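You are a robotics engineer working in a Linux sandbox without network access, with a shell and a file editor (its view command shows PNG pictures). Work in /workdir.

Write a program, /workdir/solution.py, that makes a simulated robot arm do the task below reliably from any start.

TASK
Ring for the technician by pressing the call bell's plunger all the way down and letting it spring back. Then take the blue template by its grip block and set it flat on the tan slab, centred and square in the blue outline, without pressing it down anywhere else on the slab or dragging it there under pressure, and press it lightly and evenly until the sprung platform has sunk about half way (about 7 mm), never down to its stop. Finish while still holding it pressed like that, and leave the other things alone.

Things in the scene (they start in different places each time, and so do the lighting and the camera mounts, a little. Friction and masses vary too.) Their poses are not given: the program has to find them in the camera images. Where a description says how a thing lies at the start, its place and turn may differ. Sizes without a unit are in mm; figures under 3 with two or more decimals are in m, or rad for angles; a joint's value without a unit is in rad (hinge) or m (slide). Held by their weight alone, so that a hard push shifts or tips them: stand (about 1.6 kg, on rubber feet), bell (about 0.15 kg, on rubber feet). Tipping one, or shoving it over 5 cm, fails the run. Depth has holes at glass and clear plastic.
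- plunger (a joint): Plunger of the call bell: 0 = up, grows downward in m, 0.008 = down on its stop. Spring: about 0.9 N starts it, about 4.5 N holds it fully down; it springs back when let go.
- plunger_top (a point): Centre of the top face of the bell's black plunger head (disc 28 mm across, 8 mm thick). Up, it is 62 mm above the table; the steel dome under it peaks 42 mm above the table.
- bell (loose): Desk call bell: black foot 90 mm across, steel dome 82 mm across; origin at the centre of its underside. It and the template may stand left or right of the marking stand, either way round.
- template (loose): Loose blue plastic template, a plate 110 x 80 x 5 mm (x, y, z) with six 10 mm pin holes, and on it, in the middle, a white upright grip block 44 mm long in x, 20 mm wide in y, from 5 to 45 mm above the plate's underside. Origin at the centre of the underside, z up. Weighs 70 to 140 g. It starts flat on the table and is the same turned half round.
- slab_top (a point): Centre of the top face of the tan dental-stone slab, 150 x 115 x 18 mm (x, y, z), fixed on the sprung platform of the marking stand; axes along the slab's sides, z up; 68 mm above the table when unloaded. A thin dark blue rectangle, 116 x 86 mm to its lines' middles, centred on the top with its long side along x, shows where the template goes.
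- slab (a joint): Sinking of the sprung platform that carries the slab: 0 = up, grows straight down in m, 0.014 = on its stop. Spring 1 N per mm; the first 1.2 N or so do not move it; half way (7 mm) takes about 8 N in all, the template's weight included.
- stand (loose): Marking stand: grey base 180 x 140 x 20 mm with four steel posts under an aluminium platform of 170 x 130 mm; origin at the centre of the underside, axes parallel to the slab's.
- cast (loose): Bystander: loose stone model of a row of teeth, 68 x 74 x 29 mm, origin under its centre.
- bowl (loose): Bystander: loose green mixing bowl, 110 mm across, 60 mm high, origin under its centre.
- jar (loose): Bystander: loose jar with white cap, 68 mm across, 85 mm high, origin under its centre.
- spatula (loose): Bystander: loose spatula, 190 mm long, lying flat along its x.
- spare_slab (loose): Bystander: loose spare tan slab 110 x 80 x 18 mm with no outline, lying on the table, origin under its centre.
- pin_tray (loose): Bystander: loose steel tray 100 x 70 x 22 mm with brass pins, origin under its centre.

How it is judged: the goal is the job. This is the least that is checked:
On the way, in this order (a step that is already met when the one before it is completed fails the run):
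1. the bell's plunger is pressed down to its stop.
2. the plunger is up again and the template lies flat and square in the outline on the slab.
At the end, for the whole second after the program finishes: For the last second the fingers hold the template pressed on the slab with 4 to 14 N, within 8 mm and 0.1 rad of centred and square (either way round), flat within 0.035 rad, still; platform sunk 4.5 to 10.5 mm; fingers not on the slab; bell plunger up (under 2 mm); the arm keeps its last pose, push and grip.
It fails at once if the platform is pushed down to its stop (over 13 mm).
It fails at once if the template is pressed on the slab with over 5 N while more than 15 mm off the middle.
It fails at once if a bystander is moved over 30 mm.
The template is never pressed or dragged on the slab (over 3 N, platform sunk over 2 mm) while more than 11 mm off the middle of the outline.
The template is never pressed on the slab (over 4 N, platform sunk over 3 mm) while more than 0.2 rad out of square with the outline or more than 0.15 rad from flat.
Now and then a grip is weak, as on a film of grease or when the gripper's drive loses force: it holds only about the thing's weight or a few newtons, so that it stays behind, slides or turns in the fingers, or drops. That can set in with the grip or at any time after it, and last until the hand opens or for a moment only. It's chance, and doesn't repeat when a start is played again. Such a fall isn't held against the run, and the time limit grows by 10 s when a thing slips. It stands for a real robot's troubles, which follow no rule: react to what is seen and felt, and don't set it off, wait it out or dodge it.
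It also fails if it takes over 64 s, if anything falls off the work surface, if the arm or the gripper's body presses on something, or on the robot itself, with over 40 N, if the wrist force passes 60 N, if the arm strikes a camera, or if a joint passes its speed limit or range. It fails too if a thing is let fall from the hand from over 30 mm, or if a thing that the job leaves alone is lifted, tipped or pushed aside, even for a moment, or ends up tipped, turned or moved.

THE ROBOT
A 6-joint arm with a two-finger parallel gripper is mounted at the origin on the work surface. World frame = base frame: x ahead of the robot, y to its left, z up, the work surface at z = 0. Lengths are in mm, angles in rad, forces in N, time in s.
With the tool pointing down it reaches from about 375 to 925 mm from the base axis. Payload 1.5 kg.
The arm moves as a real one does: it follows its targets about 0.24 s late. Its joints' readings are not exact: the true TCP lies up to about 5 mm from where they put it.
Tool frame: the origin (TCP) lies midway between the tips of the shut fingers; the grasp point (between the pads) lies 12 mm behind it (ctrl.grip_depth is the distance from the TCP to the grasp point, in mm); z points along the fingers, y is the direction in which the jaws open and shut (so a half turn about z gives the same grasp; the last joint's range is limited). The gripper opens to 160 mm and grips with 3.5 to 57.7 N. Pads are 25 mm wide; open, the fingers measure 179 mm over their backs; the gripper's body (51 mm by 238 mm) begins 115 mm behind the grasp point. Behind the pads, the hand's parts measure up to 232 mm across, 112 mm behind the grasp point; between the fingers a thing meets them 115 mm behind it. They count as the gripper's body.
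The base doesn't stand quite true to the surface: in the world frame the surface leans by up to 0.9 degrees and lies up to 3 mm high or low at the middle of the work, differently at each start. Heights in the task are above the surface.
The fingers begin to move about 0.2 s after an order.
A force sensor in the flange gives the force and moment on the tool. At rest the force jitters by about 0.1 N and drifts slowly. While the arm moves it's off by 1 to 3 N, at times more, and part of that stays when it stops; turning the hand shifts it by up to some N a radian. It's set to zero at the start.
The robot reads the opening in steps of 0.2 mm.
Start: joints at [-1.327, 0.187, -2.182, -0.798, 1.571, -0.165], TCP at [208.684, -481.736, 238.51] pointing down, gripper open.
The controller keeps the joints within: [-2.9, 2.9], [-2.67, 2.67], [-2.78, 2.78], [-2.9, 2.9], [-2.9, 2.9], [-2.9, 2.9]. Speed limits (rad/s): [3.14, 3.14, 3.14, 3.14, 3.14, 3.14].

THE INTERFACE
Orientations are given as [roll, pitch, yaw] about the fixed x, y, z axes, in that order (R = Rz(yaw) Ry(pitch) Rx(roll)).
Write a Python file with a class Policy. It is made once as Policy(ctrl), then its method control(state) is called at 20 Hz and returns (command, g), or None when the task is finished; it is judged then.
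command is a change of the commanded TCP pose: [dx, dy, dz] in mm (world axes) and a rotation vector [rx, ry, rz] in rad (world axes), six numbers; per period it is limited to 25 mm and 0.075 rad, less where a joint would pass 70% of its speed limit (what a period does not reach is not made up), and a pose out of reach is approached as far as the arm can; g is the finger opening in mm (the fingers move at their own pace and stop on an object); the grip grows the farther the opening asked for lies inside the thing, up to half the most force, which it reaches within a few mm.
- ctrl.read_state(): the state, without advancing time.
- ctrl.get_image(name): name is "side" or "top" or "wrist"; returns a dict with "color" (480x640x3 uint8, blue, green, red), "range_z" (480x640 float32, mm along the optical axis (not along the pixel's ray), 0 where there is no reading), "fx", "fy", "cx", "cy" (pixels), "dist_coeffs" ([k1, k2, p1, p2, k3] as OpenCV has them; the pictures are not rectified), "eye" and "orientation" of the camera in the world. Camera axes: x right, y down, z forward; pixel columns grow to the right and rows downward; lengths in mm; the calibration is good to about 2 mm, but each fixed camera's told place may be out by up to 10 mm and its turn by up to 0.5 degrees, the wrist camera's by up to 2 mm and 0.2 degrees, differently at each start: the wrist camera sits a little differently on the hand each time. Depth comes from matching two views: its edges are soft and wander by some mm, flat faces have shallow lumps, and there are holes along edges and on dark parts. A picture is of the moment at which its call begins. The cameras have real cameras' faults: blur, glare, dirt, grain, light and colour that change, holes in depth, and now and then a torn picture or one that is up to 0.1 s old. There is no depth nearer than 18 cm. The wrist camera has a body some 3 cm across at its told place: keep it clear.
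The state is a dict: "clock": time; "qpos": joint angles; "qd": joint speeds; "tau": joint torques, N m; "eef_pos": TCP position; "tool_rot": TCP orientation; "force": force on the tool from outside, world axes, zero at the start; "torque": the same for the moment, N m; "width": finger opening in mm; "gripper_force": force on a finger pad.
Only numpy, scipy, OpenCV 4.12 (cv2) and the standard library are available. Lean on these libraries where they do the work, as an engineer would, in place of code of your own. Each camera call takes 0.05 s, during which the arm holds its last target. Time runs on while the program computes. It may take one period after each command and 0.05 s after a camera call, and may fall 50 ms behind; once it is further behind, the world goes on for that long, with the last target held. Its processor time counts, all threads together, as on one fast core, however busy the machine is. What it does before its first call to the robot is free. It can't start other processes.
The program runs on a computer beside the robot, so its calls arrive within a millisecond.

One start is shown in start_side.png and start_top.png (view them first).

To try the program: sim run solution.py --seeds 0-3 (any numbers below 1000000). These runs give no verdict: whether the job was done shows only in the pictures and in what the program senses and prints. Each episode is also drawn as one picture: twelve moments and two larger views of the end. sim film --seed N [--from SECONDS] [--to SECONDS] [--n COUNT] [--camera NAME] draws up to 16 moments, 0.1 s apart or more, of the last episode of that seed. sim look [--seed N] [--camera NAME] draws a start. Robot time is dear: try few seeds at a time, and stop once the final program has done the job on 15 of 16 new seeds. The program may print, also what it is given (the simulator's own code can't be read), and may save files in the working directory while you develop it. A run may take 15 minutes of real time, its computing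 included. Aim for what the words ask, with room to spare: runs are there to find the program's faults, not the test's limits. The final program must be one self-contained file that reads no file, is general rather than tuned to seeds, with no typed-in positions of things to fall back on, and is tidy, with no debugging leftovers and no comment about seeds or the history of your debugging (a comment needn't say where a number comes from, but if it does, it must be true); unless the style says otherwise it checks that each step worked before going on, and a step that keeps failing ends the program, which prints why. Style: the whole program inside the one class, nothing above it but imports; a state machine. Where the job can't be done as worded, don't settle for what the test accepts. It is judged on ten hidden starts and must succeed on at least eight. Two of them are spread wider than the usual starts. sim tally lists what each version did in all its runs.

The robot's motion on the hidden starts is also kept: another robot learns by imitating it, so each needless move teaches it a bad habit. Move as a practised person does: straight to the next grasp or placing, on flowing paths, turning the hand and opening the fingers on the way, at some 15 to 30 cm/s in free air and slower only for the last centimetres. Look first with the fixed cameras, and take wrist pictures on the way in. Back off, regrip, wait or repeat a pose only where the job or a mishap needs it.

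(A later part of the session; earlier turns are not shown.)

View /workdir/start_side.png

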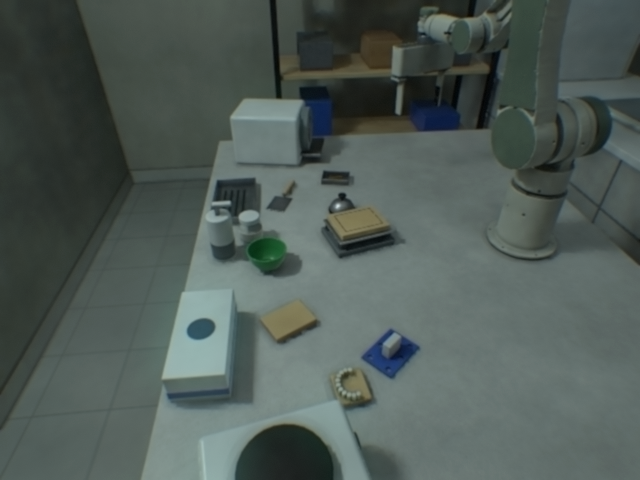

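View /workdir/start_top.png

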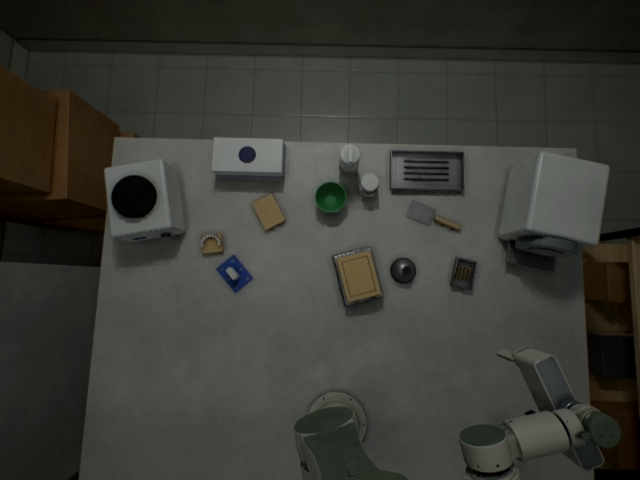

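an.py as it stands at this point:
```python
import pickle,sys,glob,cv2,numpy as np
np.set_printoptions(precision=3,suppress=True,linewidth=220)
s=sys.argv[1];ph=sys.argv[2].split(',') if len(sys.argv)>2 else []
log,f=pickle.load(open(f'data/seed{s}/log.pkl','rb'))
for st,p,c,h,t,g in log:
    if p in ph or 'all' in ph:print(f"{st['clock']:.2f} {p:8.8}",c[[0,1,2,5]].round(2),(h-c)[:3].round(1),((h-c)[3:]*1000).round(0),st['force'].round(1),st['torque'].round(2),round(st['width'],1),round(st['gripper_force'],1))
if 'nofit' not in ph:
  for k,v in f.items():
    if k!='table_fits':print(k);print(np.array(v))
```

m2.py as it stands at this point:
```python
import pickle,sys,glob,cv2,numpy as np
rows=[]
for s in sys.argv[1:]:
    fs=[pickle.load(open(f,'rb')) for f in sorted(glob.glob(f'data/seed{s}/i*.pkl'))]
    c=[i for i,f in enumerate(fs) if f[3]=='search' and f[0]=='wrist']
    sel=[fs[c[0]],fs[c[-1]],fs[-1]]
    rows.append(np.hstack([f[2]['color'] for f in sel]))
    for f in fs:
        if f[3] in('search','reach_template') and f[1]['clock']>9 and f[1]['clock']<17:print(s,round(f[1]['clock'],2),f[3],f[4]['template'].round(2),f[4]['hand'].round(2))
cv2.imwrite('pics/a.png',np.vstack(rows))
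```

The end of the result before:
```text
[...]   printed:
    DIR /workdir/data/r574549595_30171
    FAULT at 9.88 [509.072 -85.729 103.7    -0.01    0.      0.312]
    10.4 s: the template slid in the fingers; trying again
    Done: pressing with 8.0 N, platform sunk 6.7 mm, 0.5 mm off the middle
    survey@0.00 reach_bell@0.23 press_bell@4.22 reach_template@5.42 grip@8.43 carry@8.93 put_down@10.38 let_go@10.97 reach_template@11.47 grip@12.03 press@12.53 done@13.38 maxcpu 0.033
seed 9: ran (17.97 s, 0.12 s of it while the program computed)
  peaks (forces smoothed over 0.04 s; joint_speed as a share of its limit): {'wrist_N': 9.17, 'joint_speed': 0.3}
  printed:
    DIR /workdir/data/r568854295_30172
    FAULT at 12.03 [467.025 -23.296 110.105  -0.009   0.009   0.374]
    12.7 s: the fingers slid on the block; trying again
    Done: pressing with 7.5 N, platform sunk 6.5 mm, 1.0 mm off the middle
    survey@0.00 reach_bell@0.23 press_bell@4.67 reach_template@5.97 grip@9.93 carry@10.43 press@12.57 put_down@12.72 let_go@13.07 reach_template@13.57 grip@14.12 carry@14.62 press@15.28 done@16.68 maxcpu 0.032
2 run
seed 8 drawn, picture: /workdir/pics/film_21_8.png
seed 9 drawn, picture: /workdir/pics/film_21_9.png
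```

```bash
cd /workdir; python3 an.py 6 grip,carry,put_down,nofit | awk '($1>8.6&&$1<9.4)||($1>11.7&&$1<12.4)||($1>14.8&&$1<15.4)||$1>16.2' | cut -c1-150; echo; python3 an.py 7 carry,press | awk '($1>9.9&&$1<10.8) || $1!~/^[0-9]/' | cut -c1-150 | sed '/plunger_fits/,/slab_fits/d'; python3 m2.py 6 >/dev/null
```

View /workdir/pics/a.png

View /workdir/pics/film_21_8.png

```text
8.64 grip     [ 488.47 -196.29   14.33    1.36] [ 0.3 -0.1  0.8] [-0. -1.  0.] [-4.4 -4.1  0.5] [-0.12  0.1  -0.21] 34.0 0.0
8.69 grip     [ 488.47 -196.29   14.33    1.36] [ 0.3 -0.1  0.7] [-0. -1.  0.] [-4.5 -4.2  0.7] [-0.12  0.11 -0.22] 24.1 0.0
8.74 grip     [ 488.47 -196.29   14.33    1.36] [ 0.2 -0.2  0.6] [-1. -1. -0.] [-4.8 -3.7  2.1] [-0.03  0.35 -0.22] 19.8 28.8
8.79 carry    [ 488.47 -196.29   20.33    1.36] [ 0.3 -0.2 -5.4] [-1. -1. -0.] [-4.7 -3.5  3.4] [ 0.03  0.46 -0.23] 19.8 28.8
8.89 carry    [ 488.47 -196.29   24.83    1.36] [ 0.3 -0.2 -9.9] [-1. -1. -0.] [-5.6 -3.6  4.8] [ 0.08  0.57 -0.22] 19.8 28.9
8.94 carry    [ 488.48 -196.28   39.83    1.36] [ -0.   -0.1 -25. ] [ 0.  0. -0.] [-3.6 -4.8  0.7] [-0.17  0.04 -0.21] 20.0 9.1
9.04 carry    [ 488.7  -195.82   48.82    1.36] [ -0.9  -0.2 -33. ] [ 1.  2. -0.] [-4.1 -4.2 -1.7] [-0.11  0.1  -0.22] 20.0 4.7
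9.09 put_down [ 491.51 -190.09   71.3     1.33] [ -3.5  -6.1 -49.3] [ 2.  3. 27.] [-3.6 -4.8 -0.6] [-0.14  0.06 -0.21] 20.0 4.7
9.19 put_down [ 491.51 -190.09   71.3     1.33] [ -3.9  -5.9 -43.6] [ 2.  4. 27.] [-4.9 -4.7 -1.7] [-0.06  0.23 -0.22] 20.0 4.7
9.24 put_down [ 491.51 -190.09   71.3     1.33] [ -3.2  -6.1 -29.5] [ 1.  3. 20.] [-3.5 -5.1 -0.1] [-0.11  0.04 -0.22] 20.0 4.7
11.74 grip     [ 489.28 -196.51   14.35    1.34] [ 0.3 -0.3  0.7] [-0. -1. -0.] [-4.2 -4.5  0.4] [-0.13  0.11 -0.21] 24.1 0.0
11.79 grip     [ 489.28 -196.51   14.35    1.34] [ 0.3 -0.4  0.7] [-1. -1. -0.] [-4.8 -4.2  1.8] [-0.02  0.34 -0.22] 19.8 28.8
11.84 carry    [ 489.28 -196.51   20.35    1.34] [ 0.3 -0.4 -5.3] [-1. -1. -0.] [-4.6 -4.1  2.8] [ 0.02  0.45 -0.21] 19.8 28.8
11.94 carry    [ 489.28 -196.51   24.85    1.34] [ 0.4 -0.5 -9.9] [-1. -1. -0.] [-5.2 -3.9  4.4] [ 0.08  0.56 -0.22] 19.8 28.9
11.99 carry    [ 489.29 -196.49   39.85    1.34] [  0.   -0.3 -25. ] [-0.  0. -0.] [-3.9 -4.9  1.1] [-0.15  0.07 -0.21] 20.0 13.2
12.09 carry    [ 489.52 -196.01   48.83    1.34] [ -1.   -0.3 -33. ] [ 2.  3. -0.] [-4.9 -4.6 -2.4] [-0.11  0.15 -0.22] 20.0 10.3
12.14 put_down [ 492.36 -190.18   71.35    1.31] [ -3.8  -6.2 -49.5] [ 2.  3. 27.] [-4.1 -4.8 -1.4] [-0.11  0.08 -0.21] 20.0 10.2
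12.24 put_down [ 492.36 -190.18   71.35    1.31] [ -4.3  -6.  -43.8] [ 2.  4. 27.] [-4.9 -4.8 -2.6] [-0.1   0.23 -0.22] 20.0 10.2
12.29 put_down [ 492.36 -190.18   71.35    1.31] [ -3.3  -5.9 -29.6] [ 1.  3. 20.] [-3.6 -5.3  0.2] [-0.12  0.02 -0.22] 20.0 10.2
14.84 grip     [ 492.12 -196.47   14.33    1.33] [ 0.3 -0.4  0.7] [-1. -1. -0.] [-5.  -4.2  1.9] [-0.02  0.36 -0.22] 19.8 28.8
14.89 carry    [ 492.12 -196.47   20.33    1.33] [ 0.3 -0.4 -5.3] [-1. -1. -0.] [-5.3 -4.1  3.3] [ 0.01  0.44 -0.22] 19.8 28.8
14.99 carry    [ 492.12 -196.47   24.83    1.33] [ 0.4 -0.4 -9.8] [-1. -1. -0.] [-5.4 -3.7  4.5] [ 0.07  0.56 -0.23] 19.8 28.9
15.04 carry    [ 492.13 -196.45   39.83    1.33] [  0.3  -0.3 -24.8] [-0. -0. -0.] [-5.5 -3.7  4.8] [ 0.08  0.57 -0.23] 19.8 28.9
15.14 carry    [ 492.35 -195.98   48.8     1.33] [ -1.1  -0.3 -33.1] [ 1.  3. -0.] [-4.4 -4.4 -2.1] [-0.13  0.2  -0.2 ] 19.8 28.8
15.19 carry    [ 495.16 -190.09   71.34    1.3 ] [ -3.9  -6.1 -49.6] [ 2.  4. 28.] [-3.5 -4.3 -1.7] [-0.12  0.06 -0.21] 19.8 28.8
15.29 carry    [ 497.82 -184.52   80.8     1.25] [ -7.1 -11.5 -53.4] [ 3.  5. 75.] [-5.4 -4.7 -2.8] [-0.11  0.23 -0.22] 19.8 28.8
15.34 carry    [ 503.55 -172.51   91.84    1.18] [-11.8 -23.6 -50.2] [  1.   4. 139.] [-3.5 -4.7 -0. ] [-0.13  0.   -0.22] 19.8 28.8
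16.24 carry    [588.25   3.56 109.04   0.33] [-28.5 -57.    0.7] [ -1.  -0. 275.] [-4.6 -1.3 -1.1] [ 0.14  0.08 -0.16] 19.8 28.8
16.34 carry    [595.15  17.26 108.76   0.26] [-30.4 -60.3   0.8] [ -1.  -0. 297.] [-4.9 -4.  -2.3] [-0.17  0.15 -0.17] 19.8 28.8
16.39 carry    [602.34  32.29 108.51   0.18] [-28.  -55.1   1.2] [ -0.  -1. 279.] [-3.8 -0.9 -1.3] [ 0.15  0.07 -0.15] 19.8 28.8
16.49 carry    [609.61  47.44 108.08   0.11] [-30.6 -61.    1.3] [ -1.   0. 300.] [-4.  -2.1 -1.6] [-0.11  0.11 -0.14] 19.8 28.8
16.54 carry    [616.81  62.82 107.23   0.04] [-28.6 -58.2   2. ] [ -0.   2. 277.] [-4.  -0.5 -1.3] [ 0.14  0.09 -0.13] 19.8 28.8
16.64 carry    [620.03  69.54 106.62   0.01] [-27.  -56.4   2.3] [ -4.   2. 257.] [-4.4 -8.5 -0.4] [-0.71  0.2  -0.11] 23.4 0.0
16.69 carry    [625.26  81.09 105.23  -0.05] [-22.6 -47.4   3.4] [ -0.   1. 220.] [-2.9 -2.1 -1. ] [-0.07  0.08 -0.1 ] 23.9 0.0
16.79 carry    [627.57  85.9  104.32  -0.07] [-20.3 -42.9   3.9] [  0.   1. 199.] [-3.  -1.  -0.2] [-0.01  0.06 -0.11] 23.9 0.0

9.97 carry    [546.32 185.78 110.41  -0.05] [-21.   70.3   1.5] [  0.  -3. 184.] [-2.4  1.5 -1.4] [0.08 0.1  0.04] 19.8 28.8
10.03 carry    [551.41 167.55 110.33  -0.1 ] [-19.4  66.5   1.7] [  2.   1. 182.] [-1.5 -0.  -1.2] [-0.18 -0.02  0.02] 19.8 28.8
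10.12 carry    [554.14 158.69 109.85  -0.13] [-18.3  63.2   2.3] [  2.   1. 174.] [-1.7  2.4 -0.8] [0.08 0.07 0.03] 19.8 28.8
10.18 carry    [559.01 143.21 108.58  -0.17] [-16.3  57.2   3.6] [  1.   1. 155.] [-1.1 -1.4 -1.5] [-0.2  -0.04  0.02] 19.8 28.8
10.28 carry    [561.07 136.53 107.78  -0.18] [-15.1  53.6   4.5] [  2.   0. 143.] [-2.4  4.  -0.2] [0.27 0.15 0.03] 23.4 0.3
10.32 carry    [563.53 126.75 117.07  -0.24] [-12.2  44.7  -5. ] [-37.  30. 147.] [-1.8  0.1 -0.5] [-0.05  0.01  0.02] 23.9 0.0
10.43 carry    [565.75 119.   126.3   -0.27] [-11.4  43.5 -14.2] [-75.  39. 153.] [-1.6  1.5  0.6] [0.07 0.05 0.02] 23.9 0.0
10.47 carry    [570.16 112.64 128.57  -0.23] [-11.1  35.7 -16.3] [-19.  -1.  65.] [-0.5 -1.4 -1. ] [-0.19 -0.06 -0.  ] 19.8 20.7
10.57 carry    [570.8  111.31 126.56  -0.21] [-10.9  30.4 -12.9] [23. -7. 23.] [-1.9  2.4 -1.2] [0.16 0.08 0.03] 19.5 28.5
10.62 press    [571.57 111.96 121.38  -0.21] [-9.4 14.1 -2.1] [ 38. -12. -11.] [-2.3 -1.   0.3] [-0.2   0.08  0.01] 19.5 28.5
10.72 press    [571.57 111.96 120.13  -0.21] [-7.3  9.6  1.9] [ 34. -10. -12.] [-3.2 -0.1 -0.6] [-0.14  0.15  0.02] 19.5 28.5
10.78 press    [571.88 112.66 117.63  -0.21] [-1.5  4.4  9. ] [ 20. -13.  -7.] [-1.5  0.3 -0.1] [-0.06  0.03  0.02] 19.5 28.5
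[[569.745 112.494  73.806   0.01   -0.004  -0.226]
 [569.695 112.532  73.919   0.01   -0.004  -0.228]
 [569.477 112.625  74.07    0.01   -0.004  -0.228]
 [567.914 113.976  75.149   0.008  -0.007  -0.232]
 [568.3   114.056  75.04    0.008  -0.007  -0.231]
 [568.227 114.022  74.908   0.008  -0.007  -0.231]
 [568.449 113.941  74.79    0.008  -0.007  -0.23 ]
 [568.787 113.85   74.554   0.008  -0.007  -0.231]
 [568.87  113.784  74.472   0.008  -0.006  -0.23 ]
 [568.936 113.827  74.386   0.008  -0.006  -0.231]]
held_fits
[[ -3.363   1.669 -37.375   0.001   0.006  -0.022]
 [ -3.813   0.162 -37.222  -0.001   0.009  -0.016]
 [ -3.704  -0.182 -37.313  -0.      0.007  -0.02 ]
 [ -4.063  -0.551 -37.294  -0.001   0.007  -0.015]
 [ -4.595   0.207 -37.258  -0.001   0.008  -0.019]
 [ -4.115  -0.101 -37.265   0.001   0.008  -0.021]
 [ -3.685  -0.232 -37.274  -0.001   0.01   -0.015]
 [ -4.239   0.486 -37.27    0.      0.011  -0.025]
 [ -4.138   0.468 -37.332  -0.002   0.01   -0.022]
 [ -4.152   0.188 -37.294  -0.002   0.011  -0.019]
 [ -4.296   0.192 -37.189   0.001   0.015  -0.02 ]
 [ -4.344   0.45  -37.191  -0.002   0.014  -0.023]
 [ -4.172   0.362 -37.236  -0.      0.013  -0.019]
 [ -4.079   0.34  -37.212   0.001   0.013  -0.021]]
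plunger
[ 601.902 -364.784   63.052]
slab
[568.787 113.85   74.554   0.008  -0.007  -0.231]
held
[ -4.172   0.362 -37.212  -0.      0.013  -0.021]
template
[491.191 364.047   8.453   0.008  -0.007   0.453]
plunger_back
True
```

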